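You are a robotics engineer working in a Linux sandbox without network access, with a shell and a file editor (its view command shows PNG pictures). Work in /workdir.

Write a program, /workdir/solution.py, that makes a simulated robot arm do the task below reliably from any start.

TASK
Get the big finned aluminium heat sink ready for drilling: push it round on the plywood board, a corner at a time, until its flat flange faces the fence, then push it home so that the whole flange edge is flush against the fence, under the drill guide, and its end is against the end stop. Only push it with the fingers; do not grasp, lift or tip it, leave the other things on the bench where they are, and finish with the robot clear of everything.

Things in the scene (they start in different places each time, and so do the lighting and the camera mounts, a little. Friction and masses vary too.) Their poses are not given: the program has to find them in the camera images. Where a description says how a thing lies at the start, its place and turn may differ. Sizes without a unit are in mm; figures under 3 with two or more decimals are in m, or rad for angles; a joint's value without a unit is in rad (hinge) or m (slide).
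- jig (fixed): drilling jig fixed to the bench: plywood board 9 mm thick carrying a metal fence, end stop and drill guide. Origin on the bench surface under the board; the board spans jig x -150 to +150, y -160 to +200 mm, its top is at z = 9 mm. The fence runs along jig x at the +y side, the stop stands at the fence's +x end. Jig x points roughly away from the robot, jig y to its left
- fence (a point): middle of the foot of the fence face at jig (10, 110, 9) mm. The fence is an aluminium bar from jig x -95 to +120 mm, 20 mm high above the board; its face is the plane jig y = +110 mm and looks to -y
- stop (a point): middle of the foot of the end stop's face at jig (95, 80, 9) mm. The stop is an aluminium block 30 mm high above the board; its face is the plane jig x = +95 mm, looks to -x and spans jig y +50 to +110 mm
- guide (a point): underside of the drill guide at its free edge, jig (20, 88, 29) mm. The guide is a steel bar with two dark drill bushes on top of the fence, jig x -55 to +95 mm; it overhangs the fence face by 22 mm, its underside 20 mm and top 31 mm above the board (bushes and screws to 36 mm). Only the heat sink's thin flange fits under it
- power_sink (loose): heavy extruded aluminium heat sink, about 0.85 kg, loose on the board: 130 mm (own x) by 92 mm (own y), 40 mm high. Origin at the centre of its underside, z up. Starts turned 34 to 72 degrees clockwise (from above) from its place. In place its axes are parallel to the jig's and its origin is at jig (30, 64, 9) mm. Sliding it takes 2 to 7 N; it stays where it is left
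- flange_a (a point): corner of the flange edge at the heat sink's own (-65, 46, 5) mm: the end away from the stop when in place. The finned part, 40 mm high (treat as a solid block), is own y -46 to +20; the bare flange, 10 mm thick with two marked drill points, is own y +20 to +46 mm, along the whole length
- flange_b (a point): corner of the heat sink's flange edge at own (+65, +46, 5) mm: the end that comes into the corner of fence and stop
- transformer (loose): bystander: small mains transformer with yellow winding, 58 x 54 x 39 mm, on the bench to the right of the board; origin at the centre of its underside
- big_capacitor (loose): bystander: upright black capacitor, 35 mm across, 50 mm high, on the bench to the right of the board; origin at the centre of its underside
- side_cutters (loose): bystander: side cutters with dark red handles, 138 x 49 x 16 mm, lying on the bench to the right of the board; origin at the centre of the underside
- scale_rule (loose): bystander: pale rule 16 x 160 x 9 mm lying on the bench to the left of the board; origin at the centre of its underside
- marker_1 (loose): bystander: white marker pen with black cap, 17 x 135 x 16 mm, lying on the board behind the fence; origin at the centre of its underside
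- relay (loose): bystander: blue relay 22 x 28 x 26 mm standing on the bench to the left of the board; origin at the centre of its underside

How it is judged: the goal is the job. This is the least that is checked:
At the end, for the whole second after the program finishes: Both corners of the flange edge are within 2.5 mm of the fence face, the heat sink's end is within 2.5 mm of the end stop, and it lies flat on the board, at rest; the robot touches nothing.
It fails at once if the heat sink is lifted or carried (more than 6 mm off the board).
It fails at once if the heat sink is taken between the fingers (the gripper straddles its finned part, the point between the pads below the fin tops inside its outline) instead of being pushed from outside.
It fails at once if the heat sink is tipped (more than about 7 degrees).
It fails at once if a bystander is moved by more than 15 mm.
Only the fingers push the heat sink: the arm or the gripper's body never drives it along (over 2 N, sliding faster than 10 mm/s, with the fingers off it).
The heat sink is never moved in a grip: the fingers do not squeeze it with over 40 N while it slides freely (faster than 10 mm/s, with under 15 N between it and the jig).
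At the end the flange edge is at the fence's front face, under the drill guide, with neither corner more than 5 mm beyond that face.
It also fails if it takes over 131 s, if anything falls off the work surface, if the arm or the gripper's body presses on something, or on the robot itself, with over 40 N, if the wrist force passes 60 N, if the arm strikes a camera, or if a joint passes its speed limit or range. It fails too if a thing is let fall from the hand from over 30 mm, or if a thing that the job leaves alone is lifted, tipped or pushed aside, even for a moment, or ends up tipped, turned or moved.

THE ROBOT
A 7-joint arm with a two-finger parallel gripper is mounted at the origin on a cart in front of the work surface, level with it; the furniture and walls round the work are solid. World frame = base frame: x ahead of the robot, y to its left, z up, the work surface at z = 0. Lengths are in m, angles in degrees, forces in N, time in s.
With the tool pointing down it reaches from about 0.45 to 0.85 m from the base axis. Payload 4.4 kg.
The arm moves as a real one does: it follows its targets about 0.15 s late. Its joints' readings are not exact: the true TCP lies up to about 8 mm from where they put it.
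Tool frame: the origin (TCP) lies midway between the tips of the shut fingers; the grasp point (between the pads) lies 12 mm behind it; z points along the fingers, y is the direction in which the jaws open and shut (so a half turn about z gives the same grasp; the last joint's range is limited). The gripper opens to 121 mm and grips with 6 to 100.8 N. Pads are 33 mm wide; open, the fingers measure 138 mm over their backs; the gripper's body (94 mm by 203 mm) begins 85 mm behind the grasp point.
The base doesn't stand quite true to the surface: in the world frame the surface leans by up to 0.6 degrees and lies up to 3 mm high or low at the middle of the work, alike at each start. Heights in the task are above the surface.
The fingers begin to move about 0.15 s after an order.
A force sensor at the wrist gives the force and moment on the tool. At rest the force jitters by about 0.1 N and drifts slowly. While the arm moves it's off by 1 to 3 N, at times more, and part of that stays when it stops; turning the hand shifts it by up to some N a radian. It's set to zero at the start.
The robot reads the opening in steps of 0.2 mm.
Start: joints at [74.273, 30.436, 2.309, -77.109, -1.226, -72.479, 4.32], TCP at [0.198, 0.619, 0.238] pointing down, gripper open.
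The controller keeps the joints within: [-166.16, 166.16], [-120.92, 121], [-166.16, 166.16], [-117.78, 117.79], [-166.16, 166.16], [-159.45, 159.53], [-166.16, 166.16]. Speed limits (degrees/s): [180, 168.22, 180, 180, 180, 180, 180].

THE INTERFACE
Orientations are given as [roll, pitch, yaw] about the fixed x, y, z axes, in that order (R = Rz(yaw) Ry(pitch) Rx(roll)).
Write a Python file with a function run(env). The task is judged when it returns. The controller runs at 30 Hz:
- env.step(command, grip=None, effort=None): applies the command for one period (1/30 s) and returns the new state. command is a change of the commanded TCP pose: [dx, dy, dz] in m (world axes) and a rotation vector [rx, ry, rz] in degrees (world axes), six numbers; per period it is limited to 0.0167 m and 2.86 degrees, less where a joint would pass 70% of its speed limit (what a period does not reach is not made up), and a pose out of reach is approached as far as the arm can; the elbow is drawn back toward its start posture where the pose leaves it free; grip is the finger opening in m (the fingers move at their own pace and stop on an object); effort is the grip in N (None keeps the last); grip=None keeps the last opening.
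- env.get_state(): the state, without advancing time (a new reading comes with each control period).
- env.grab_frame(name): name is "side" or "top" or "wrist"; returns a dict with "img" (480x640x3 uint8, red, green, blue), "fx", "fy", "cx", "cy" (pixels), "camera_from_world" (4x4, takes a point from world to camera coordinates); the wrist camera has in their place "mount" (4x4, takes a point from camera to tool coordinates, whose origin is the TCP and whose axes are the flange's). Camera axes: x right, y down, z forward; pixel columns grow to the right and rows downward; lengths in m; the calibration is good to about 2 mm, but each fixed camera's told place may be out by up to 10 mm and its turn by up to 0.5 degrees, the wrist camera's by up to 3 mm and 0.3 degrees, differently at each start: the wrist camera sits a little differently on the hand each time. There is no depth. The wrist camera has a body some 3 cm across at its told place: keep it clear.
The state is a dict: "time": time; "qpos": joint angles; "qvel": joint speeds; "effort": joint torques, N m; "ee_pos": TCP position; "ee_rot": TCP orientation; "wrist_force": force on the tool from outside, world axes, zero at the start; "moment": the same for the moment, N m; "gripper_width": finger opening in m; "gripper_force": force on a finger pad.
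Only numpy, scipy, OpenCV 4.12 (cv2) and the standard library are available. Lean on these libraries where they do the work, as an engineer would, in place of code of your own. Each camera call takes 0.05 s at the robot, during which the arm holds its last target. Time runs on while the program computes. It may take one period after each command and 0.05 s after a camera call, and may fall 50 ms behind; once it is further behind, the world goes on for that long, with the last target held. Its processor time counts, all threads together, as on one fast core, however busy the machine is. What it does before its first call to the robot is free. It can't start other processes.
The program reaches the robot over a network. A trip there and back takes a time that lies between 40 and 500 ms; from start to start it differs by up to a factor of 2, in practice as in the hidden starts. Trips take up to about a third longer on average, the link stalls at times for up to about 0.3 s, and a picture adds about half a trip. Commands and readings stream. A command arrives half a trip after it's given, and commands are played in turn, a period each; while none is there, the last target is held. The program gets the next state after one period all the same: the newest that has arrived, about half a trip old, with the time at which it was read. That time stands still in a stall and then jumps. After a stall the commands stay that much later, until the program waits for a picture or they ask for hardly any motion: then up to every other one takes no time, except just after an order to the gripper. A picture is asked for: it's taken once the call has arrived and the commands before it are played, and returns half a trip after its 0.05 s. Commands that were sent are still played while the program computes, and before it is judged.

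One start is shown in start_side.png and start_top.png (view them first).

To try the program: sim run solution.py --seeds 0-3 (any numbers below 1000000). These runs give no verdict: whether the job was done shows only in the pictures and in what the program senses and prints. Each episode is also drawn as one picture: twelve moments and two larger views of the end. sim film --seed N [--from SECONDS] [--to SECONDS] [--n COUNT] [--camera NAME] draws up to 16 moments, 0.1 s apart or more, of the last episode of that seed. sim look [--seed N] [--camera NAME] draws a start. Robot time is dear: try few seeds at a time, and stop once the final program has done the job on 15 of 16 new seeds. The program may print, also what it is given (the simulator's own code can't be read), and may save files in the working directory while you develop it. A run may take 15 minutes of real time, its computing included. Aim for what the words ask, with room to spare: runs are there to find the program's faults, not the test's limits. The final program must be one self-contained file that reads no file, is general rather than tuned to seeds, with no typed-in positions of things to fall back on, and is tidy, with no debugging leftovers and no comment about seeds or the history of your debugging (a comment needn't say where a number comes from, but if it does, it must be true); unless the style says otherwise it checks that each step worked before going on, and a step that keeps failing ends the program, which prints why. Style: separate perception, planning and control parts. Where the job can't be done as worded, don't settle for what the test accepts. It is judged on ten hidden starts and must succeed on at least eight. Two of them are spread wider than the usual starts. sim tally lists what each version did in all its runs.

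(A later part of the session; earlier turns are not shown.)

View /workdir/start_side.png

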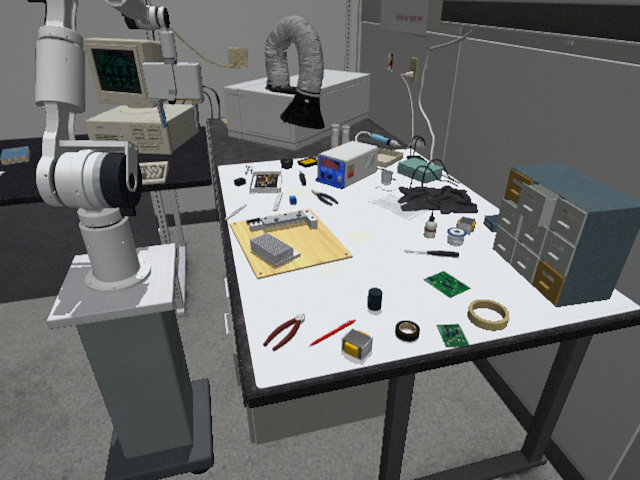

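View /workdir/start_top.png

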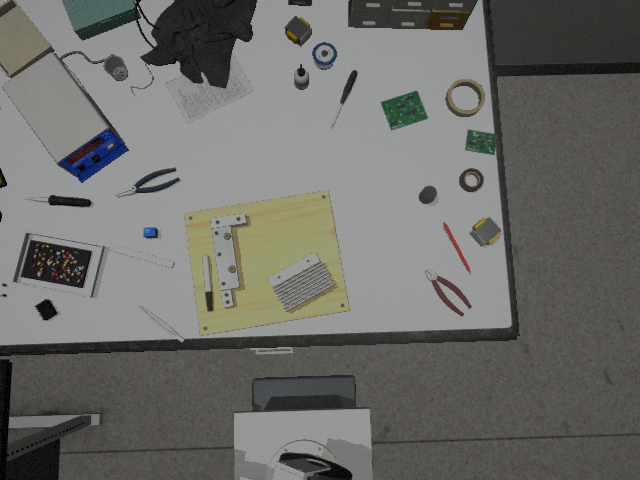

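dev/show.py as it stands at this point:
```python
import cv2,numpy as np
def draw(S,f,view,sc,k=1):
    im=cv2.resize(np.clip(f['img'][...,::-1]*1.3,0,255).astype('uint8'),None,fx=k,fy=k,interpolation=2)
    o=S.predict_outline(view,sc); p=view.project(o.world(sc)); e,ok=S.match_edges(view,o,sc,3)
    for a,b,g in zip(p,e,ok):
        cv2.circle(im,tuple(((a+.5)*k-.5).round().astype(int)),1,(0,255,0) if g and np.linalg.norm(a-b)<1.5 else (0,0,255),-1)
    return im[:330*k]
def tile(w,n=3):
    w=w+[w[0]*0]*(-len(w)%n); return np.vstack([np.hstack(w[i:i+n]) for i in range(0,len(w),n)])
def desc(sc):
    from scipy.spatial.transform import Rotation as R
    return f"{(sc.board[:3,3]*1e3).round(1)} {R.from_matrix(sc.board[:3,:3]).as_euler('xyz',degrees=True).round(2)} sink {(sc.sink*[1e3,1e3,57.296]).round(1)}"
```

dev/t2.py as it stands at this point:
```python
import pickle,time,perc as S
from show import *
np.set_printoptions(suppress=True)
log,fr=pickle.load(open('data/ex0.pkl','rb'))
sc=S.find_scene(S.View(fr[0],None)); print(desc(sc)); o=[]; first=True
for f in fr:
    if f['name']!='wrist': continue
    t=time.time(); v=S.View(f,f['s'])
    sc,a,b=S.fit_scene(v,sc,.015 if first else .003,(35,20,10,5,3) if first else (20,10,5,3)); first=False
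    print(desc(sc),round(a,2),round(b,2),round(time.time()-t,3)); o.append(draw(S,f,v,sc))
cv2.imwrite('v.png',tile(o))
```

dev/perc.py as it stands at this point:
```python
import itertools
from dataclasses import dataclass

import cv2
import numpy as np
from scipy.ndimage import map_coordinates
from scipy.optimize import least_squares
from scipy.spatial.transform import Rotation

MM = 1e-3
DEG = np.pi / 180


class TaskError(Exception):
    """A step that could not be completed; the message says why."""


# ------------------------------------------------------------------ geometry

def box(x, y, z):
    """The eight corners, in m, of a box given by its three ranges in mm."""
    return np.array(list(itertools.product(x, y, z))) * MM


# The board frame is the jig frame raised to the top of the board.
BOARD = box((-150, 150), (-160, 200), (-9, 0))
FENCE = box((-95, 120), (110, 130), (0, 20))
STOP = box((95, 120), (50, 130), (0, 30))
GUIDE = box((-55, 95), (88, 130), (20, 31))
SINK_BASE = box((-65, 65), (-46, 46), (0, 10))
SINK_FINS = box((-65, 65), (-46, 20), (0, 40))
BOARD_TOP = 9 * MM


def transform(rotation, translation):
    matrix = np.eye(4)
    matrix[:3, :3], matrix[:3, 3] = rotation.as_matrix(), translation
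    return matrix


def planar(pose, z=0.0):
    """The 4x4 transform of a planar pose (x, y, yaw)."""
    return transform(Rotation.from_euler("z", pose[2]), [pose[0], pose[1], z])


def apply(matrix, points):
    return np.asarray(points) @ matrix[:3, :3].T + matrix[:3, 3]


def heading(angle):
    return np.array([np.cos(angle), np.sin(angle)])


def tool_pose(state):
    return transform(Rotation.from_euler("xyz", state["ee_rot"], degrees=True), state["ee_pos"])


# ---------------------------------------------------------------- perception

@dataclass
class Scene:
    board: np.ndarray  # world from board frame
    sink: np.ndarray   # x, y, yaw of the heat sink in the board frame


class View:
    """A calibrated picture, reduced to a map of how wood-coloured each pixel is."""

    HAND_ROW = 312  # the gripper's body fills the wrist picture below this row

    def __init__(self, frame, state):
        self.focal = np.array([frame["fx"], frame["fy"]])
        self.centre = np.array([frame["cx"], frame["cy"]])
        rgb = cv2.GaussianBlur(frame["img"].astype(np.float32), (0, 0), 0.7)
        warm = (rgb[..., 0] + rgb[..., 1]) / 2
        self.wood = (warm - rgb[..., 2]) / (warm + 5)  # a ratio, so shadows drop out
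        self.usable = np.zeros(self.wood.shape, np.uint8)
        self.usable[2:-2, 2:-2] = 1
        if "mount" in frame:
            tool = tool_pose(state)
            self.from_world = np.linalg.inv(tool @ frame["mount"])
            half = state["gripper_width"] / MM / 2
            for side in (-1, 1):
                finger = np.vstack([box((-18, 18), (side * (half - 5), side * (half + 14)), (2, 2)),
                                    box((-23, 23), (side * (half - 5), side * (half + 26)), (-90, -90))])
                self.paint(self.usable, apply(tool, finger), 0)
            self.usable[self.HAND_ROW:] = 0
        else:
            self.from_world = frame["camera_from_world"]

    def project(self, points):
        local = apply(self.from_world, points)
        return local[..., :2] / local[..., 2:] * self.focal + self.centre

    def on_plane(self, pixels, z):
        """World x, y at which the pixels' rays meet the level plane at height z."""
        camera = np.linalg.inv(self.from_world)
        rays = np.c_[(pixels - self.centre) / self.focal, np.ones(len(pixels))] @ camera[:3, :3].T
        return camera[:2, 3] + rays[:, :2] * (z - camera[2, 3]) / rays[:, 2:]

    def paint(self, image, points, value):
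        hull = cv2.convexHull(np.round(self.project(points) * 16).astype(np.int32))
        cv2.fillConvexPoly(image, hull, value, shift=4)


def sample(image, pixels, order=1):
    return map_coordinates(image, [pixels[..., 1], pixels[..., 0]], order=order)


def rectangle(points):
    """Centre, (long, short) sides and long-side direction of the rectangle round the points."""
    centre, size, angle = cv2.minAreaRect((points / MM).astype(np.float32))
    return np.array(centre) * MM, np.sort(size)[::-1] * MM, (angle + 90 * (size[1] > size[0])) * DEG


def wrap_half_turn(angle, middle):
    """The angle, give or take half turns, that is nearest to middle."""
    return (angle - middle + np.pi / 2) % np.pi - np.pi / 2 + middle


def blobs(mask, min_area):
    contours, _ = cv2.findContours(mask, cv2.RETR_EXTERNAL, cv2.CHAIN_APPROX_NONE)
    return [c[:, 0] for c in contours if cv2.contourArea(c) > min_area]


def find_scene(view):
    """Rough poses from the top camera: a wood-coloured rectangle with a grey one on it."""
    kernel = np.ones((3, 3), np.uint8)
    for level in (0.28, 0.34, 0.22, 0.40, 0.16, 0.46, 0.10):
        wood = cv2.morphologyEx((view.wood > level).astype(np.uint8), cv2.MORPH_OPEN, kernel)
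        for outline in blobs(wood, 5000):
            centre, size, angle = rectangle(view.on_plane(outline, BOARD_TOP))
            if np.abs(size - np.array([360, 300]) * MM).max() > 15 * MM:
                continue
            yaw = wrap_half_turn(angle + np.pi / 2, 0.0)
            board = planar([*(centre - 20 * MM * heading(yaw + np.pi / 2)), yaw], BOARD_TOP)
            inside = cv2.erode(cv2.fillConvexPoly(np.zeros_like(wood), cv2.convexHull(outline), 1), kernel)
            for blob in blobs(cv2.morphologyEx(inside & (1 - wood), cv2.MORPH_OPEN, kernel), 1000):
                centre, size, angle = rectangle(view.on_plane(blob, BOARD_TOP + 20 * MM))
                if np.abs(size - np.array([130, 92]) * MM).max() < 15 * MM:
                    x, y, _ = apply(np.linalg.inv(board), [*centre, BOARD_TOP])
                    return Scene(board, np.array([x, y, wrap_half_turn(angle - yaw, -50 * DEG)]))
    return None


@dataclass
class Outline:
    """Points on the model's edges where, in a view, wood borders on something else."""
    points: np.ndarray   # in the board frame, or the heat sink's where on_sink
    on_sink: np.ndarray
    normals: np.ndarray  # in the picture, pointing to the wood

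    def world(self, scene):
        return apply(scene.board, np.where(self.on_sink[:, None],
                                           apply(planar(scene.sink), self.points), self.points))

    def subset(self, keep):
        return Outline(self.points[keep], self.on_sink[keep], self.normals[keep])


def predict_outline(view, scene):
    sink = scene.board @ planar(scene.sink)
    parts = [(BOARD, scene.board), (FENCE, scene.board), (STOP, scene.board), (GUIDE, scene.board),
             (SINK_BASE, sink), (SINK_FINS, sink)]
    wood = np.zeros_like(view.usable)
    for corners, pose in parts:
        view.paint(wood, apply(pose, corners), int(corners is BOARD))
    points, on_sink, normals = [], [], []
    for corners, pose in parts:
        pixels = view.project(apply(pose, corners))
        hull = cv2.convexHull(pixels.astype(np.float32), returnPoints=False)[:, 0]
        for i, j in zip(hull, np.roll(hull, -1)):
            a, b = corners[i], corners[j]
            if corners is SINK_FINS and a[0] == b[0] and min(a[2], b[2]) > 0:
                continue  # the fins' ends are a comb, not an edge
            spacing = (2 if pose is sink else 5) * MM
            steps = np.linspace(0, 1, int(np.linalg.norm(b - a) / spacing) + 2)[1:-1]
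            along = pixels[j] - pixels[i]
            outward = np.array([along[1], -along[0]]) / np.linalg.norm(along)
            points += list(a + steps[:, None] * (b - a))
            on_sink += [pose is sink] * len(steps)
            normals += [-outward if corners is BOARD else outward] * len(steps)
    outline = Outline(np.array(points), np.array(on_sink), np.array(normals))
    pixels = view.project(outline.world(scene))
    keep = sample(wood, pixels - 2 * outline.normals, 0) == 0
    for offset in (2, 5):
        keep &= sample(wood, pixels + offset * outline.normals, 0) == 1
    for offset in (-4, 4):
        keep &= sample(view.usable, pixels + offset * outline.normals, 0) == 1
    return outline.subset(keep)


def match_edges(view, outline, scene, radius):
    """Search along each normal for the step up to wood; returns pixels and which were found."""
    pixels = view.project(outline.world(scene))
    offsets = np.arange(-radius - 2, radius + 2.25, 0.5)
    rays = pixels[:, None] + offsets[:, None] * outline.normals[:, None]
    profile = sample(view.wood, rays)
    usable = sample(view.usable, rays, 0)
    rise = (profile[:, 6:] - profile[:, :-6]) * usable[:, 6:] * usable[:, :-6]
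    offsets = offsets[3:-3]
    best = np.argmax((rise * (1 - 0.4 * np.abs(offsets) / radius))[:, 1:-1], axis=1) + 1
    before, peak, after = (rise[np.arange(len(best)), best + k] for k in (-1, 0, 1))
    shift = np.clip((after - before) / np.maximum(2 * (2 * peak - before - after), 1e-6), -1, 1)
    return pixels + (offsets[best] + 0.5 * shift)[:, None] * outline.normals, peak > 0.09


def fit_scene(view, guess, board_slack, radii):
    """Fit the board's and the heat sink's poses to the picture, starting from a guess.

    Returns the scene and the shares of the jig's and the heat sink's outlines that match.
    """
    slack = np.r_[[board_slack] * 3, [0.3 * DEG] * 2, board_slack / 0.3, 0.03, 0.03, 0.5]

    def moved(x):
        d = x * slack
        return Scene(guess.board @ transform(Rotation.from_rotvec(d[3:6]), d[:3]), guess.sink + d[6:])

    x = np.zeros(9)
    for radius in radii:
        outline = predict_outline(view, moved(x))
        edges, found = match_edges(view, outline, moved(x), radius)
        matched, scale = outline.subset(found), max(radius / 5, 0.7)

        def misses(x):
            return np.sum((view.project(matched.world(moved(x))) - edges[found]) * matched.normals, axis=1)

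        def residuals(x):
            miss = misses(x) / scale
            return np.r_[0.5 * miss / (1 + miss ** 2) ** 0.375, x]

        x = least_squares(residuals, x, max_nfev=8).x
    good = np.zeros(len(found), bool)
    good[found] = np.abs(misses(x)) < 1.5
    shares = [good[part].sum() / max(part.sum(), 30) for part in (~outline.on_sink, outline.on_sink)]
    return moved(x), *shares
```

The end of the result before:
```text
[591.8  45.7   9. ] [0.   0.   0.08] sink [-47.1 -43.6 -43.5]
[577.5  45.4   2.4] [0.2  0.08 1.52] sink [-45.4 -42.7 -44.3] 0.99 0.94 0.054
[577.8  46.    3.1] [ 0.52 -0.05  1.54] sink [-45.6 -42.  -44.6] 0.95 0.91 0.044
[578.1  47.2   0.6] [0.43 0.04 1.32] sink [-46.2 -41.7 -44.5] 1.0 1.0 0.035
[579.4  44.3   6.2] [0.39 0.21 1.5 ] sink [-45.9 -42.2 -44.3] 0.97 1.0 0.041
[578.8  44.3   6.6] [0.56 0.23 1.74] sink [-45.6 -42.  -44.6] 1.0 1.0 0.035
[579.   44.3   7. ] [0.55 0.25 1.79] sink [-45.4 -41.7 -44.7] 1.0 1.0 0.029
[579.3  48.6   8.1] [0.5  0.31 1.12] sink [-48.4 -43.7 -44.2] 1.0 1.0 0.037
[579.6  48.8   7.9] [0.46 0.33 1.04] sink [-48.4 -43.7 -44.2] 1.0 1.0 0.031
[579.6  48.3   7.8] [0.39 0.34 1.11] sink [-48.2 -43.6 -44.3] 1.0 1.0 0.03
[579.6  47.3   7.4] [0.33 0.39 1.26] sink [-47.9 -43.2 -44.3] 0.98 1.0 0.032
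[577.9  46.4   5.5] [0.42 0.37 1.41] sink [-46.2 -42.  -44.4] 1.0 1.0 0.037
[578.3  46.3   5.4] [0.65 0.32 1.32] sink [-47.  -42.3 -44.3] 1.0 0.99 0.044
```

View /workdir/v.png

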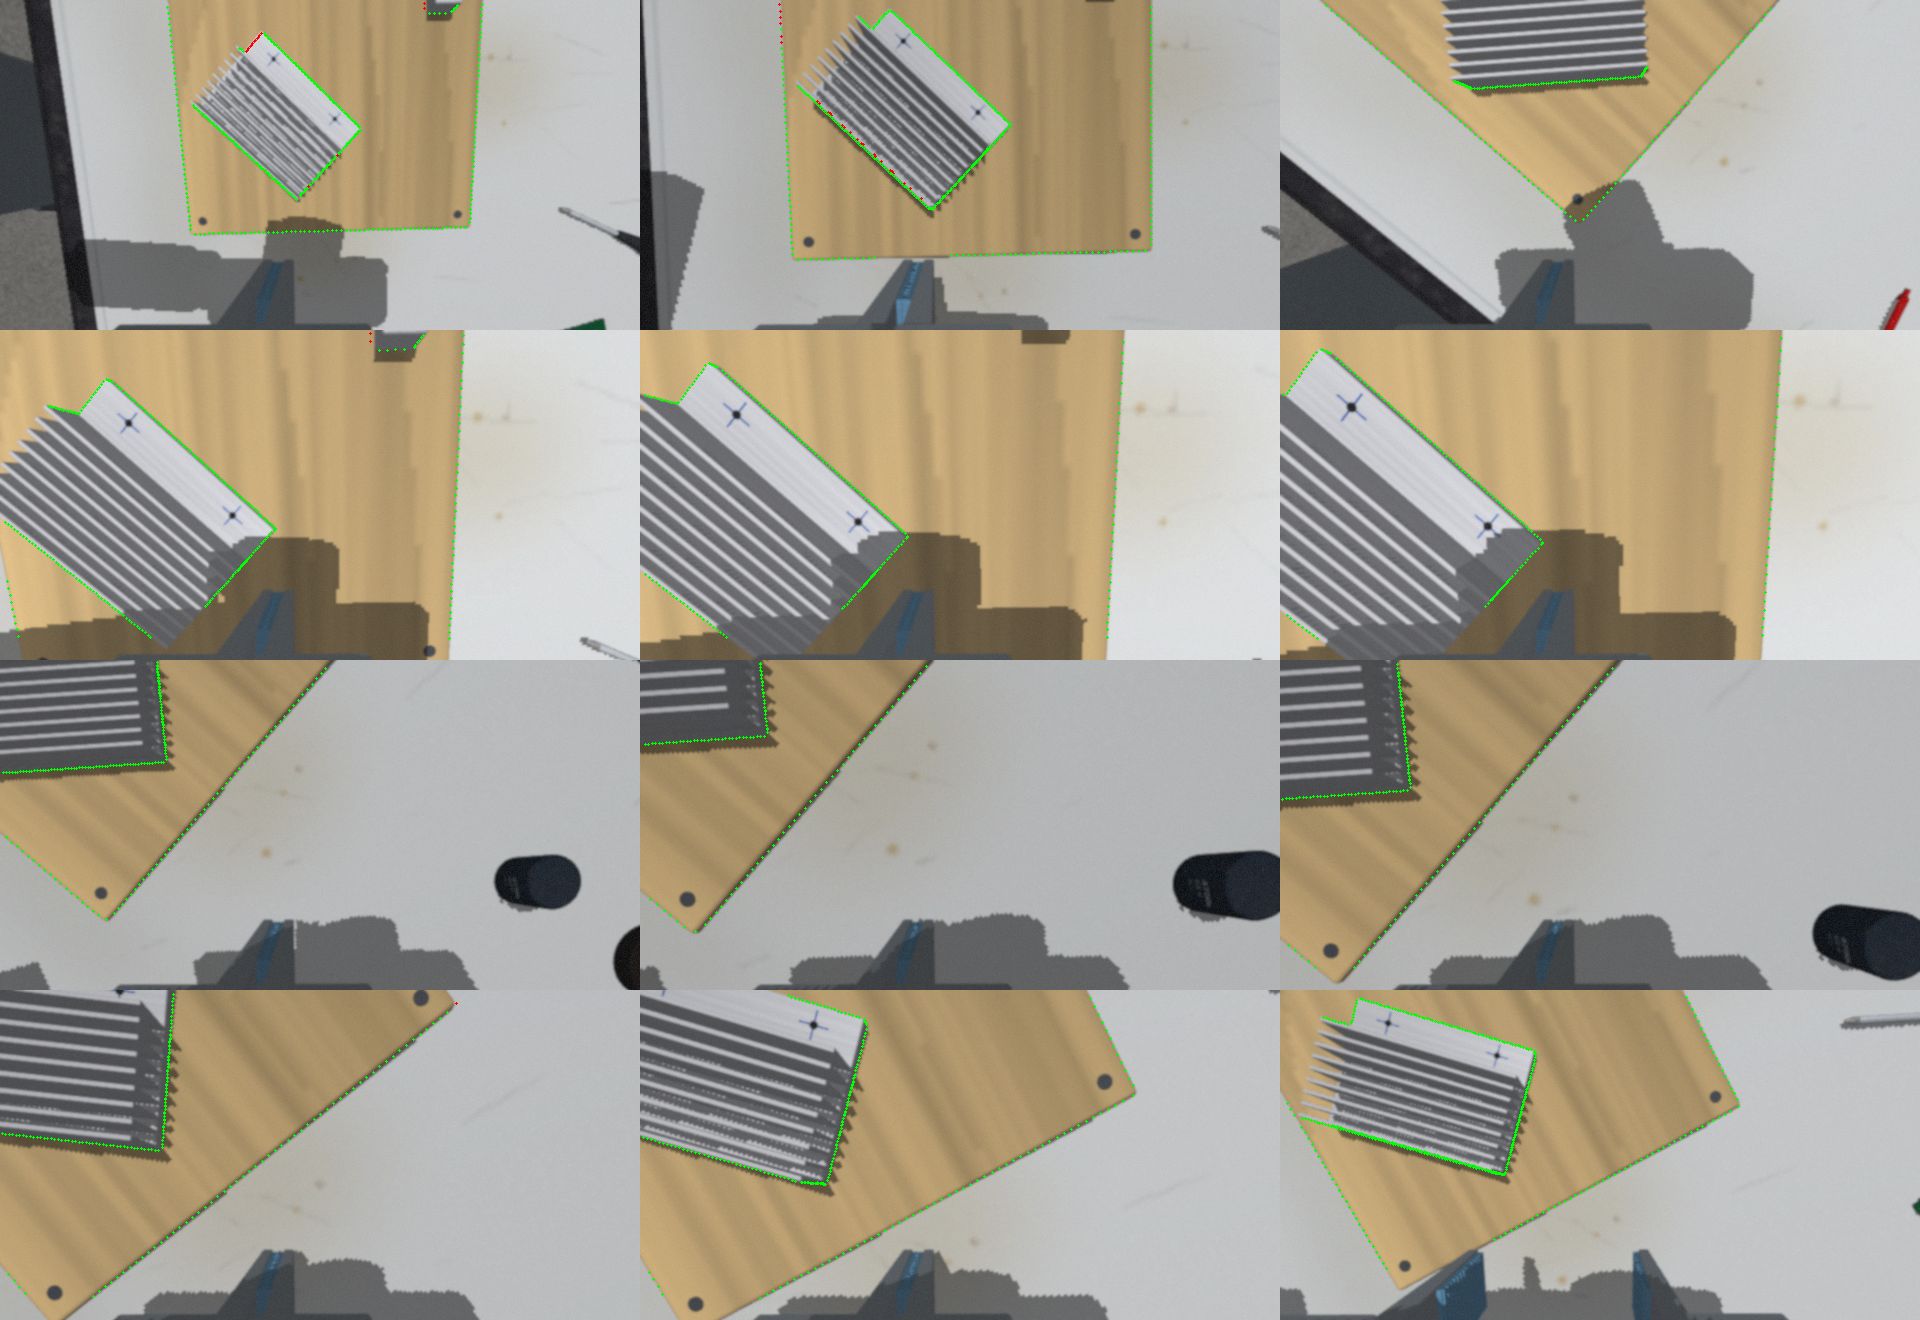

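```bash
cd /workdir; cat > dev/t3.py <<'E'
import pickle,time,perc as S
from show import *
from scipy.optimize import least_squares
from scipy.spatial.transform import Rotation as R
np.set_printoptions(suppress=True,precision=4)
log,fr=pickle.load(open('data/ex0.pkl','rb'))
# reach: wrist centre = TCP - L*z ; shoulder distance as function of q4
q=np.radians([s['qpos'] for _,_,s in log]); T=np.array([S.tool_pose(s) for _,_,s in log])
def res(p):
    w=T[:,:3,3]-p[0]*T[:,:3,2]-[0,0,p[1]]
    return np.linalg.norm(w,axis=1)-np.sqrt(p[2]**2+p[3]**2+2*p[2]*p[3]*np.cos(q[:,3]))
r=least_squares(res,[.35,.3,.45,.4]); p=r.x; print(p,np.abs(r.fun).max())
d=np.sqrt(p[2]**2+p[3]**2+2*p[2]*p[3]*np.cos(np.radians(117.7)))
for z in (.02,.06,.1,.15,.2,.25): print(z,np.sqrt(d*d-(z+p[0]-p[1])**2))
# distortion
sc=S.find_scene(S.View(fr[0],None)); D=[];first=True
for f in fr:
    if f['name']!='wrist': continue
    v=S.View(f,f['s']); sc,a,b=S.fit_scene(v,sc,.015 if first else .003,(35,20,10,5,3) if first else (20,10,5,3)); first=False
    o=S.predict_outline(v,sc); e,ok=S.match_edges(v,o,sc,4); D.append((v,o.subset(ok),e[ok],sc))
for free in ([0,0,0],[1,0,0],[0,1,0],[0,0,1],[1,1,1]):
  def res(x):
    out=[]; k1,bias,fs=x[3:6]*free
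    for i,(v,o,e,s) in enumerate(D):
        d=x[6+6*i:12+6*i]; s=S.Scene(s.board@S.transform(R.from_rotvec(d[3:]),d[:3]),sc.sink+x[:3])
        n=(v.project(o.world(s))-v.centre)/v.focal; n=n*(1+fs+k1*(n**2).sum(1,keepdims=True))
        out+= [((n*v.focal+v.centre-e)*o.normals).sum(1)+bias, d/[.01,.01,.01,.005,.005,.02]]
    return np.concatenate(out)
  r=least_squares(res,np.zeros(6+6*len(D)),loss='soft_l1',f_scale=.5,x_scale='jac'); print(free,r.cost,r.x[3:6],[round((s.board[2,3]+r.x[8+6*i])*1e3,1).item() for i,(_,_,_,s) in enumerate(D)])
E
python3 dev/t3.py
```

```text
[0.2477 0.1283 0.4685 0.4685] 0.013926038736590485
0.02 0.4642398136193596
0.06 0.45030016760387415
0.1 0.4322289640211731
0.15 0.40297198765204606
0.2 0.3646244209123479
0.25 0.3138718111253212
[0, 0, 0] 207.135001792636 [1449.7459  528.0515  308.3217] [3.2, 3.4, 0.3, 6.2, 6.2, 6.4, -2.3, -1.0, -0.1, 1.9, 5.5, 5.6]
[1, 0, 0] 204.31688367154138 [  -0.0059  -84.8573 -360.2236] [3.8, 3.9, 0.6, 6.7, 6.8, 7.1, -0.3, 1.0, 1.5, 3.0, 6.1, 6.4]
[0, 1, 0] 166.04458390685912 [-157.991     0.459    40.6206] [3.0, 2.9, 1.1, 5.7, 5.7, 6.1, 0.8, 0.6, 1.5, 3.5, 4.5, 4.7]
[0, 0, 1] 206.35739657564682 [1366.401  -981.6566   -0.0079] [6.3, 6.0, 2.9, 8.0, 7.7, 7.8, -0.0, 0.7, 1.7, 3.8, 7.2, 7.9]
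[1, 1, 1] 162.3320199594337 [0.003  0.5282 0.0255] [-7.3, -5.8, -7.3, -0.6, 0.3, 1.1, -6.8, -5.7, -4.8, -2.8, -1.6, -3.4]
```

```bash
cd /workdir; cat > dev/t4.py <<'E'
import pickle,perc as S,numpy as np,itertools
from scipy.optimize import least_squares
from scipy.spatial.transform import Rotation as R
np.set_printoptions(suppress=True,precision=4)
log,fr=pickle.load(open('data/ex0.pkl','rb')); log=log[::5]
q=np.radians([s['qpos'] for _,_,s in log]); T=np.array([S.tool_pose(s) for _,_,s in log])
def chain(q,sg):
    Rs=[np.tile(np.eye(3),(len(q),1,1))]
    for i in range(7): Rs.append(Rs[-1]@R.from_euler('zy'[i%2],sg[i]*q[:,i]).as_matrix())
    return Rs
best=min(itertools.product([1,-1],repeat=7),key=lambda sg:np.std(chain(q,sg)[-1].transpose(0,2,1)@T[:,:3,:3],axis=0).sum())
Rs=chain(q,best); E=(Rs[-1].transpose(0,2,1)@T[:,:3,:3]).mean(0); print(best,E)
A=np.concatenate(Rs,axis=2).reshape(-1,24); x=np.linalg.lstsq(A,T[:,:3,3].ravel(),rcond=1e-5)[0]; print(x.reshape(8,3),np.abs(A@x-T[:,:3,3].ravel()).max())
for tilt in(0,8,-8):
 for z in (.02,.06,.1,.15,.2):
  def f(u):
    Rs=chain(np.array([[0,u[0],0,np.radians(-117.7),0,u[1],0]]),best); p=np.concatenate(Rs,axis=2)[0]@x
    return p,(Rs[-1][0]@E)[:,2]
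  r=least_squares(lambda u:[f(u)[0][2]-z,f(u)[1][0]-np.sin(np.radians(tilt))],[.5,-.7]); print(tilt,z,f(r.x)[0])
E
python3 dev/t4.py
```

```text
(1, 1, 1, -1, 1, -1, 1) [[-1. -0.  0.]
 [ 0. -1. -0.]
 [ 0. -0.  1.]]
[[ 0.      0.      0.1435]
 [-0.      0.0413  0.1435]
 [ 0.      0.0413  0.2605]
 [-0.     -0.0352  0.2605]
 [ 0.     -0.0352  0.2   ]
 [-0.     -0.0252  0.2   ]
 [-0.     -0.0252  0.1879]
 [ 0.      0.      0.1879]] 8.881784197001252e-16
0 0.02 [ 0.4752 -0.0381  0.02  ]
0 0.06 [ 0.4643 -0.0381  0.06  ]
0 0.1 [ 0.4495 -0.0381  0.1   ]
0 0.15 [ 0.425  -0.0381  0.15  ]
0 0.2 [ 0.3928 -0.0381  0.2   ]
8 0.02 [ 0.5284 -0.0381  0.02  ]
8 0.06 [ 0.5177 -0.0381  0.06  ]
8 0.1 [ 0.5033 -0.0381  0.1   ]
8 0.15 [ 0.4794 -0.0381  0.15  ]
8 0.2 [ 0.4478 -0.0381  0.2   ]
-8 0.02 [ 0.4238 -0.0381  0.02  ]
-8 0.06 [ 0.4131 -0.0381  0.06  ]
-8 0.1 [ 0.3987 -0.0381  0.1   ]
-8 0.15 [ 0.3748 -0.0381  0.15  ]
-8 0.2 [ 0.3431 -0.0381  0.2   ]
```

```bash
cd /workdir; python3 - <<'E'
s=open('dev/perc.py').read()
s=s.replace("""    return pixels + (offsets[best] + 0.5 * shift)[:, None] * outline.normals, peak > 0.09""","""    distance = offsets[best] + 0.5 * shift - EDGE_BLEED
    return pixels + distance[:, None] * outline.normals, peak > 0.09""")
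s=s.replace("""@dataclass
class Scene:""","""EDGE_BLEED = 0.4  # pixels by which blur carries bright metal out over the wood


@dataclass
class Scene:""")
open('dev/perc.py','w').write(s)
E
cat > dev/ctl.py <<'E'


# ------------------------------------------------------------------ planning

SHOULDER = np.array([0.0, 0.0, 0.287])
WRIST_LENGTH = 0.376   # wrist centre to TCP
MIN_ARM_SPAN = 0.50    # shoulder to wrist centre, a little short of the elbow's limit
FIN_HEIGHT = 40 * MM
PUSH_HEIGHT = 12 * MM  # of the lowest fingertip corner above the board
HOVER_HEIGHT = 60 * MM
STANDOFF = 12 * MM


@dataclass
class Contact:
    """Where and how the fingers' narrow sides meet the heat sink, in its own frame."""
    point: tuple
    direction: float
    opening: float = 0.0
    lean: float = 0.0  # leaning the hand back makes the very tips touch, low down


def hand_rotation(position, azimuth, lean):
    """Tool down, its x along azimuth; tilted outward where the arm cannot fold far enough."""
    upright = Rotation.from_euler("xyz", [np.pi, -lean, azimuth])
    across = np.array([-position[1], position[0], 0]) / np.hypot(*position[:2])
    for tilt in np.arange(0, 25, 0.25) * DEG:
        rotation = Rotation.from_rotvec(tilt * across) * upright
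        if np.linalg.norm(position - rotation.apply([0, 0, WRIST_LENGTH]) - SHOULDER) > MIN_ARM_SPAN:
            break
    return rotation


def finger_edges(opening):
    """Points along the long outer edges of the tapered fingers, in the tool frame."""
    half = opening / MM / 2
    tips, roots = box((-13, 13), (-half - 8, half + 8), (0,)), box((-16.5, 16.5), (-half - 14, half + 14), (-64,))
    return np.linspace(tips, roots, 65).reshape(-1, 3)


def contact_pose(board, sink, contact, gap=0.0, height=PUSH_HEIGHT):
    """Tool pose that holds the fingers a gap short of a contact, at a height above the board."""
    frame = board @ planar(sink) @ planar([*contact.point, contact.direction])
    normal = frame[:3, 0]
    position = apply(frame, [-gap - 13 * MM, 0, PUSH_HEIGHT])
    rotation = hand_rotation(position, np.arctan2(normal[1], normal[0]), contact.lean)
    edges = rotation.apply(finger_edges(contact.opening))
    lowest = edges[:, 2].min()
    reach = (edges[edges[:, 2] - lowest < FIN_HEIGHT - PUSH_HEIGHT] @ normal).max()
    return transform(rotation, apply(frame, [-gap - reach, 0, height - lowest]))


def viewing_pose(board, target, azimuth, height):
    """Tool pose from which the wrist camera sees a point of the board well ahead of the fingers."""
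    position = apply(board, [*(target - (0.06 + 0.1 * height) * heading(azimuth)), height])
    return transform(hand_rotation(position, azimuth + np.arctan2(board[1, 0], board[0, 0]), 0.0), position)


# ------------------------------------------------------------------- control

class Arm:
    """Streams smooth Cartesian moves and keeps track of the commanded pose."""

    RATE = 30

    def __init__(self, env):
        self.env = env
        self.state = env.get_state()
        self.pose = tool_pose(self.state)

    def step(self, pose, **gripper):
        turn = Rotation.from_matrix(pose[:3, :3] @ self.pose[:3, :3].T).as_rotvec(degrees=True)
        self.state = self.env.step(np.r_[pose[:3, 3] - self.pose[:3, 3], turn], **gripper)
        self.pose = pose

    def hold(self, seconds):
        for _ in range(round(seconds * self.RATE)):
            self.step(self.pose)

    def set_opening(self, opening):
        self.step(self.pose, grip=opening, effort=25)

    def move(self, goal, speed, stop=None, eased=True):
        """Go straight to a pose; returns False if stop() ended the move early."""
        origin, start = self.pose[:3, 3], Rotation.from_matrix(self.pose[:3, :3])
        shift, turn = goal[:3, 3] - origin, (Rotation.from_matrix(goal[:3, :3]) * start.inv()).as_rotvec()
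        duration = max(np.linalg.norm(shift) / speed, np.linalg.norm(turn) / (45 * DEG), 0.3)
        shares = np.linspace(0, 1, int(duration * self.RATE) + 2)[1:]
        for share in (1 - np.cos(np.pi * shares)) / 2 if eased else shares:
            self.step(transform(Rotation.from_rotvec(share * turn) * start, origin + share * shift))
            if stop and stop():
                return False
        return True

    def picture(self, camera):
        """A frame taken at rest, with the state that goes with it."""
        for _ in range(4):
            self.hold(0.35)
            frame = self.env.grab_frame(camera)
            self.state = self.env.get_state()
            if np.abs(self.state["qvel"]).max() < 1.0:
                break
        return frame, self.state
E
cat > dev/rec.py <<'E'


import pickle as _pk, os as _os
_run=run
class _Rec:
    def __init__(s,e): s.e=e; s.log=[]; s.fr=[]
    def step(s,c,**k): r=s.e.step(c,**k); s.log.append((np.array(c),r)); return r
    def get_state(s): return s.e.get_state()
    def grab_frame(s,n):
        f=s.e.grab_frame(n); s.fr.append(dict(f,name=n,s=s.e.get_state())); return f
_fit=fit_scene; _F=[]
def fit_scene(view,guess,*a,**k):
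    r=_fit(view,guess,*a,**k); _F.append((len(_E.fr)-1,guess.board,guess.sink,r[0].board,r[0].sink,r[1],r[2])); return r
def run(env):
    global _E
    _E=_Rec(env)
    try: _run(_E)
    finally:
        n='/workdir/data/run_%d.pkl'%(int(abs(_E.fr[0]['camera_from_world'][0,3])*1e8)%10000)
        _pk.dump((_E.log,_E.fr,_F),open(n,'wb')); print(n)
E
cat > dev/ex2.py <<'E'

def run(env):
    np.set_printoptions(suppress=True,precision=1)
    arm=Arm(env); sc=find_scene(View(env.grab_frame('top'),None)); arm.set_opening(0)
    def look(sc,slack=.003,radii=(20,10,5,3),c=None):
        sc,a,b=fit_scene(View(*arm.picture('wrist')),sc,slack,radii)
        t=apply(np.linalg.inv(sc.board@planar(sc.sink)),arm.state['ee_pos'])
        print(round(arm.state['time'],1),sc.board[:3,3]*1e3,sc.sink*[1e3,1e3,1/DEG],round(a,2),round(b,2),'tcp',t*1e3,'F',arm.state['wrist_force'],'err',(arm.state['ee_pos']-arm.pose[:3,3])*1e3)
        return sc
    arm.move(viewing_pose(sc.board,np.array([-.01,.02]),np.pi/2,.2),.22); sc=look(sc,.015,(35,20,10,5,3))
    A=Contact((.052,-.046),np.pi/2)
    arm.move(contact_pose(sc.board,sc.sink,A,STANDOFF,HOVER_HEIGHT),.15); sc=look(sc)
    arm.move(contact_pose(sc.board,sc.sink,A,STANDOFF),.08); sc=look(sc)
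    for k in range(8):
        d=min(12*DEG,-sc.sink[2])
        if d<3*DEG or sc.sink[1]>.02: break
        com=np.array([0,-.007]); piv=com+.075*heading(np.pi-15*DEG)
        p=apply(planar(sc.sink),[*piv,0])[:2]; Rz=Rotation.from_euler('z',d).as_matrix()[:2,:2]
        g=np.r_[p+Rz@(sc.sink[:2]-p),sc.sink[2]+d]; print('  pred',g*[1e3,1e3,1/DEG])
        arm.move(contact_pose(sc.board,g,A),.03); sc=look(Scene(sc.board,g))
    arm.move(contact_pose(sc.board,sc.sink,A,STANDOFF),.05)
    arm.move(contact_pose(sc.board,sc.sink,A,STANDOFF,HOVER_HEIGHT),.1)
    arm.move(viewing_pose(sc.board,np.array([.02,.07]),np.pi/2,.12),.15); sc=look(sc)
    arm.move(viewing_pose(sc.board,np.array([.02,.1]),np.pi/2,.08),.15); sc=look(sc)
    arm.move(viewing_pose(sc.board,np.array([-.02,.09]),.8,.1),.15); sc=look(sc)
E
cat > dev/sheet.py <<'E'
import sys,pickle; sys.path.insert(0,'/workdir')
try: import solution as S
except ImportError: import perc as S
from show import *
log,fr,F=pickle.load(open(sys.argv[1],'rb'))
last={i:(b,s) for i,_,_,b,s,_,_ in F}; o=[]
for i,(b,s) in last.items():
    f=fr[i]; im=draw(S,f,S.View(f,f['s']),S.Scene(b,s)); cv2.putText(im,f"{i} t={f['s']['time']:.0f}",(5,320),0,.6,(255,255,255),2); o.append(im)
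cv2.imwrite('v.png',tile(o[int(sys.argv[2]) if len(sys.argv)>2 else 0:][:15]))
E
cat dev/perc.py dev/ctl.py dev/ex2.py dev/rec.py > dev/x.py; sim run dev/x.py --seeds 3; python3 dev/sheet.py $(ls -t data/run_* | head -1)
```

View /workdir/v.png

```text
seed 3: ran (23.65 s, 0.19 s of it while the program computed)
  peaks (forces smoothed over 0.04 s; joint_speed as a share of its limit): {'wrist_N': 3.06, 'joint_speed': 0.33}
  printed:
    5.3 [551.   17.3   4.3] [-48.9 -53.6 -64. ] 0.96 0.98 tcp [ 34.9  33.1 204.9] F [-0.3  0.4 -0.3] err [-0.   0.1  0.5]
    7.6 [550.9  17.4   4.7] [-48.6 -51.3 -64.4] 1.0 1.0 tcp [ 53.8 -74.1  60.8] F [ 0.2 -1.1 -0.4] err [0.4 0.2 0.7]
    9.0 [551.4  17.7   5.8] [-48.6 -51.3 -64.5] 1.0 0.99 tcp [ 52.  -73.7  12.2] F [ 0.4 -0.8 -0.3] err [ 0.1 -0.2  0.5]
      pred [-34.4 -45.6 -52.5]
    11.2 [551.1  17.2   5.8] [-38.2 -41.7 -48.4] 1.0 1.0 tcp [ 52.7 -63.1  12.7] F [-1.3 -1.1  0.7] err [ 0.1 -0.1  0.2]
      pred [-26.1 -32.3 -36.4]
    13.2 [551.3  17.    6. ] [-30.1 -29.8 -33.1] 1.0 1.0 tcp [ 52.9 -63.   12.1] F [-0.3 -1.5 -1.3] err [0.3 0.1 0.2]
      pred [-20.9 -17.5 -21.1]
    14.9 [551.6  16.3   5.8] [-25.6 -16.1 -17.5] 1.0 0.99 tcp [ 52.6 -63.1  12.7] F [-1.3 -1.7  1.5] err [ 0.  -0.1  0.4]
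      pred [-20.   -1.8  -5.5]
    16.9 [552.2  16.8   5.6] [-24.7  -2.5  -2.2] 0.92 1.0 tcp [ 52.7 -63.1  12.8] F [ 0.  -1.4 -0.2] err [0.3 0.  0.5]
    19.2 [552.3  18.6   4.6] [-24.8  -6.7  -1.6] 0.74 1.0 tcp [ 44.4   2.7 121.5] F [-0.3 -0.  -0.3] err [ 0.1 -0.6  0.4]
    20.4 [553.3  18.8   5.2] [-25.2  -7.2  -1.7] 0.75 0.89 tcp [42.9 39.4 80. ] F [-0.7  0.  -0.2] err [-0.1 -0.5  0.4]
    22.2 [553.   15.5   4.4] [-25.   -3.3  -1.9] 0.78 0.91 tcp [-44.8  44.7 101.5] F [ 0.3 -0.6 -0.5] err [0.3 0.3 0.6]
    /workdir/data/run_8848.pkl
seed 3 drawn, picture: /workdir/pics/film_4_3.png
1 run
```

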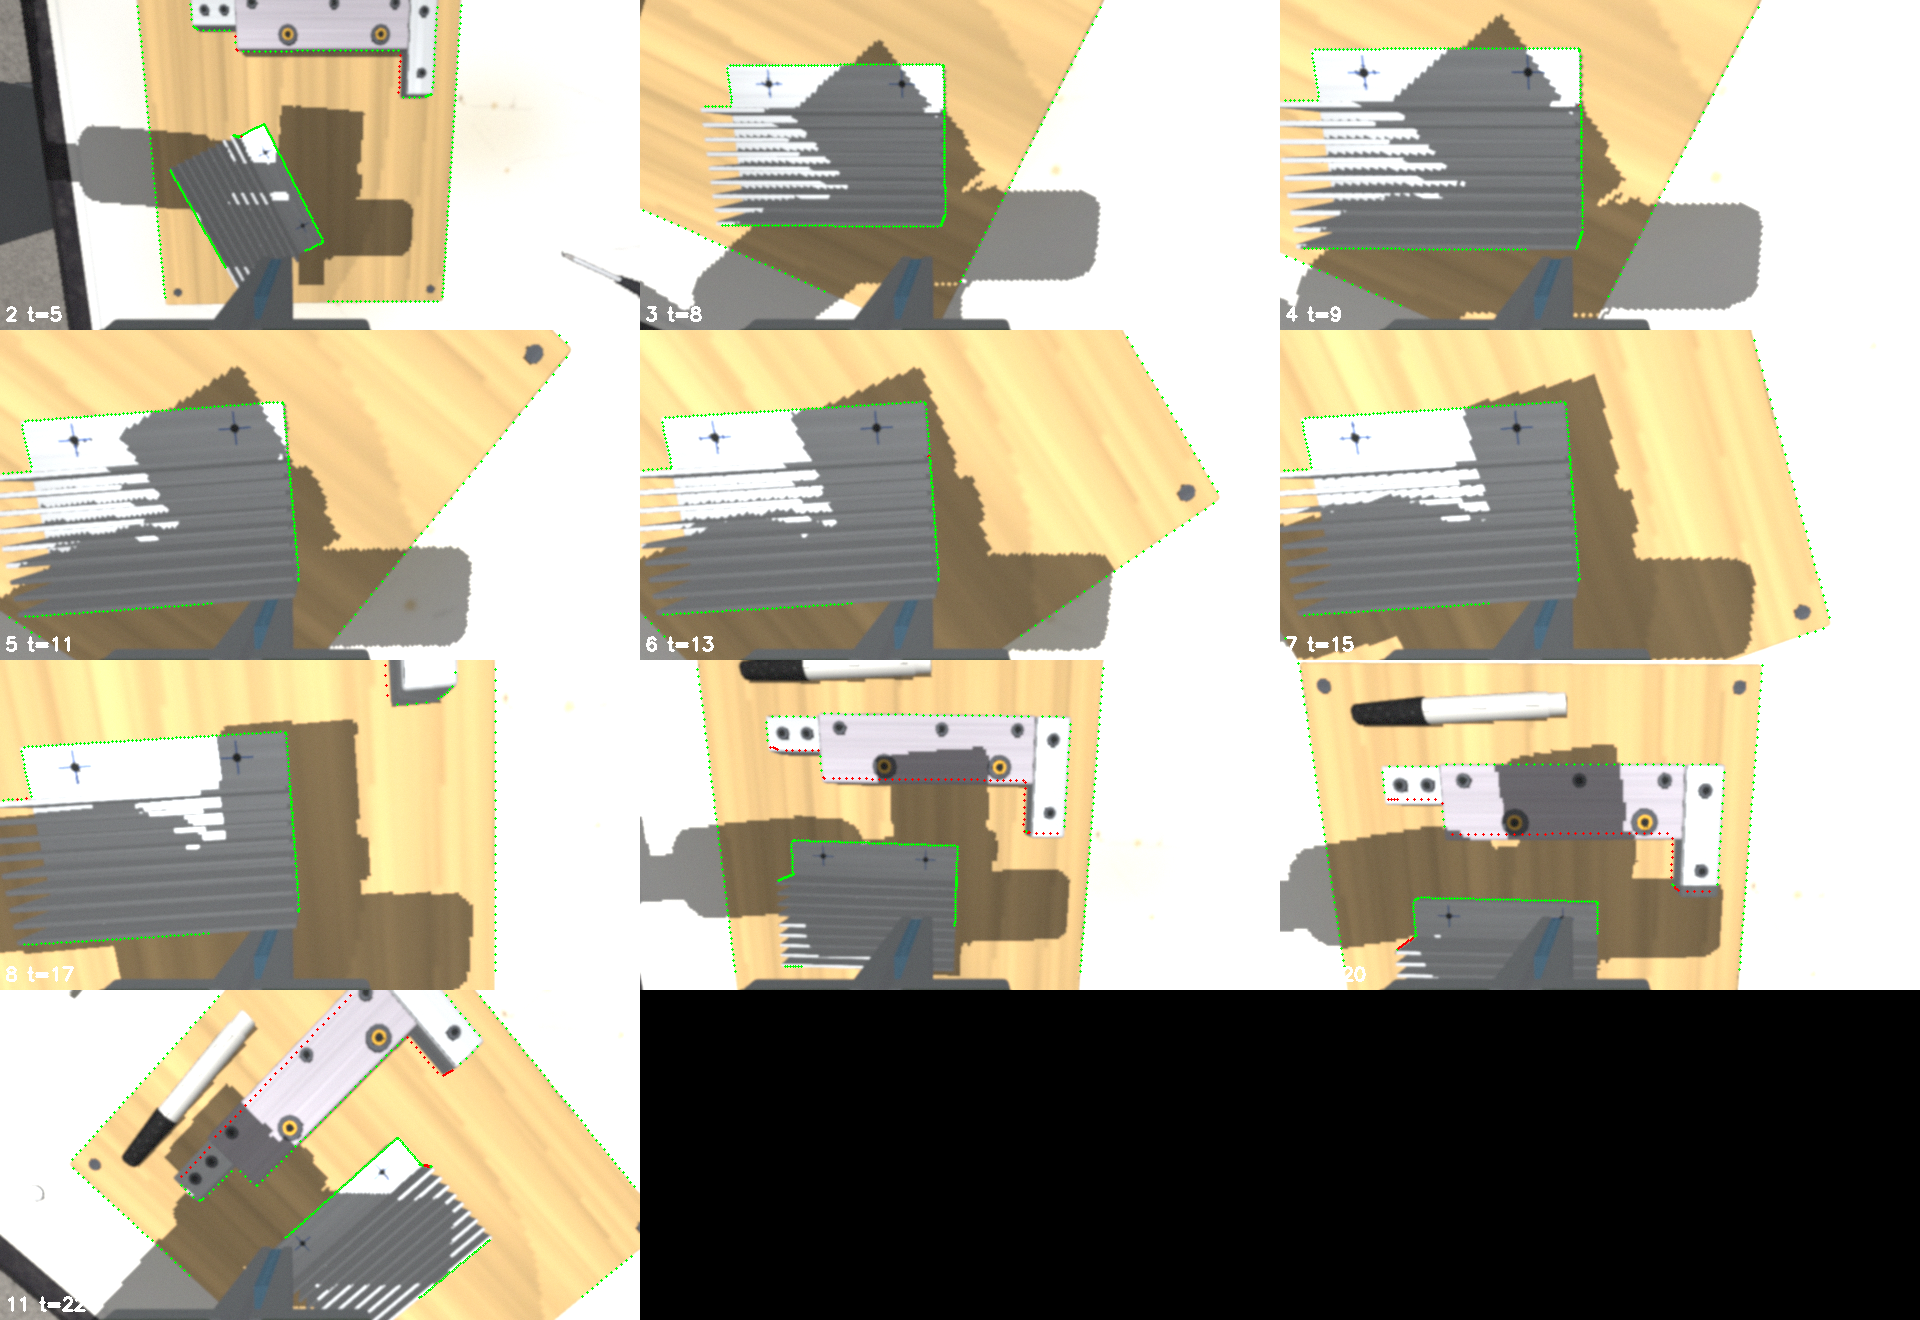

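```bash
cd /workdir; cat > dev/t5.py <<'E'
import pickle,perc as S
from show import *
from scipy.optimize import least_squares
from scipy.spatial.transform import Rotation as R
np.set_printoptions(suppress=True,precision=2,linewidth=150)
log,fr,F=pickle.load(open('data/run_8848.pkl','rb'))
last={i:S.Scene(b,s) for i,_,_,b,s,_,_ in F}
z=lambda i,a,b:cv2.resize(fr[i]['img'][a:a+130,b:b+160,::-1],None,fx=4,fy=4,interpolation=2)
cv2.imwrite('v.png',np.vstack([np.hstack([z(8,0,330),z(11,0,360),z(10,120,330)]),np.hstack([z(11,100,130),z(10,70,80),z(2,0,330)])]))
def setm(p):
    S.FENCE=S.box((p[0],p[1]),(p[2],p[3]),(0,20)); S.STOP=S.box((p[4],p[5]),(p[6],p[7]),(0,30)); S.GUIDE=S.box((p[8],95),(p[9],p[10]),(20,31))
p=np.array([-95,120,110,134,95,120,50,134,-55,88,134.])
for it in range(3):
    setm(p); D=[]
    for i in (2,8,9,10,11):
        v=S.View(fr[i],fr[i]['s']); sc,a,b=S.fit_scene(v,last[i],.003,(10,5,3)); last[i]=sc; print(i,desc(sc),a,b)
        o=S.predict_outline(v,sc); e,ok=S.match_edges(v,o,sc,8); ok&=~o.on_sink; D.append((v,o.subset(ok),e[ok],sc))
    def res(x):
        out=[x[:11]*.05]; 
        for i,(v,o,e,s) in enumerate(D):
            P=o.points.copy()*1e3; P0=P.copy(); board=(np.abs(P0[:,0])>149.9)|(P0[:,1]<-159.9)|(P0[:,1]>199.9)
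            for k,ax in enumerate([0,0,1,1,0,0,1,1,0,1,1]):
                if k in(1,7,10): continue
                m=(np.abs(P0[:,ax]-p[k])<1e-6)&~board; P[m,ax]+=x[k]
            d=x[11+6*i:17+6*i]
            w=S.apply(s.board@S.transform(R.from_rotvec(d[3:]),d[:3]),P/1e3)
            out+=[((v.project(w)-e)*o.normals).sum(1),d/[.01,.01,.01,.005,.005,.02]]
        return np.concatenate(out)
    r=least_squares(res,np.zeros(11+6*len(D)),loss='soft_l1',f_scale=.5,x_scale='jac'); p=p+r.x[:11]; p[1]=p[5]; p[7]=p[10]=p[3]; print(p,r.cost)
E
python3 dev/t5.py
```

View /workdir/v.png

```text
2 [551.2  17.3   4.2] [-0.37  0.37  0.57] sink [-49.1 -53.6 -64. ] 0.96875 0.9710982658959537
8 [552.4  17.    5.4] [0.36 1.11 1.09] sink [-24.9  -2.6  -2.2] 0.9183673469387755 0.9866071428571429
9 [552.6  15.1   4.4] [-0.33  1.33  0.61] sink [-25.1  -3.2  -1.6] 0.9414414414414415 1.0
10 [553.5  15.3   5.3] [-0.46  1.34  0.67] sink [-25.4  -3.6  -1.7] 0.9629629629629629 0.8869565217391304
11 [553.1  15.4   4.4] [-0.64  1.29  0.64] sink [-25.1  -3.2  -1.9] 0.9392523364485982 0.9140625
[-94.86 120.12 111.04 134.14  97.3  120.12  50.99 134.14 -54.46  88.73 134.14] 24.461680106264456
2 [551.4  16.6   4. ] [-0.41  0.61  0.62] sink [-49.3 -52.9 -64.1] 1.0 0.9653179190751445
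8 [552.5  16.1   5.4] [0.37 1.16 1.08] sink [-25.   -1.8  -2.2] 1.0 0.990990990990991
9 [552.5  14.7   4.6] [-0.38  1.25  0.6 ] sink [-24.9  -2.8  -1.6] 1.0 1.0
10 [553.2  14.5   5.7] [-0.56  1.17  0.64] sink [-25.   -2.8  -1.7] 1.0 0.8869565217391304
11 [553.   15.    4.5] [-0.45  1.21  0.61] sink [-25.   -2.8  -1.9] 1.0 0.9453125
[-94.88 120.1  111.08 134.19  97.29 120.1   51.   134.19 -54.53  88.78 134.19] 21.632064260160206
2 [551.5  16.6   3.9] [-0.45  0.77  0.64] sink [-49.5 -52.9 -64.1] 1.0 0.9595375722543352
8 [552.6  16.    5.3] [0.37 1.19 1.13] sink [-25.1  -1.7  -2.2] 1.0 0.9954954954954955
9 [552.5  14.6   4.7] [-0.39  1.24  0.6 ] sink [-24.9  -2.7  -1.6] 1.0 1.0
10 [553.2  14.4   5.8] [-0.61  1.11  0.64] sink [-24.9  -2.7  -1.7] 1.0 0.8782608695652174
11 [553.   15.    4.4] [-0.39  1.17  0.61] sink [-25.   -2.8  -1.9] 1.0 0.9453125
[-94.85 120.09 111.08 134.19  97.29 120.09  50.97 134.19 -54.51  88.77 134.19] 20.642002880910262
```

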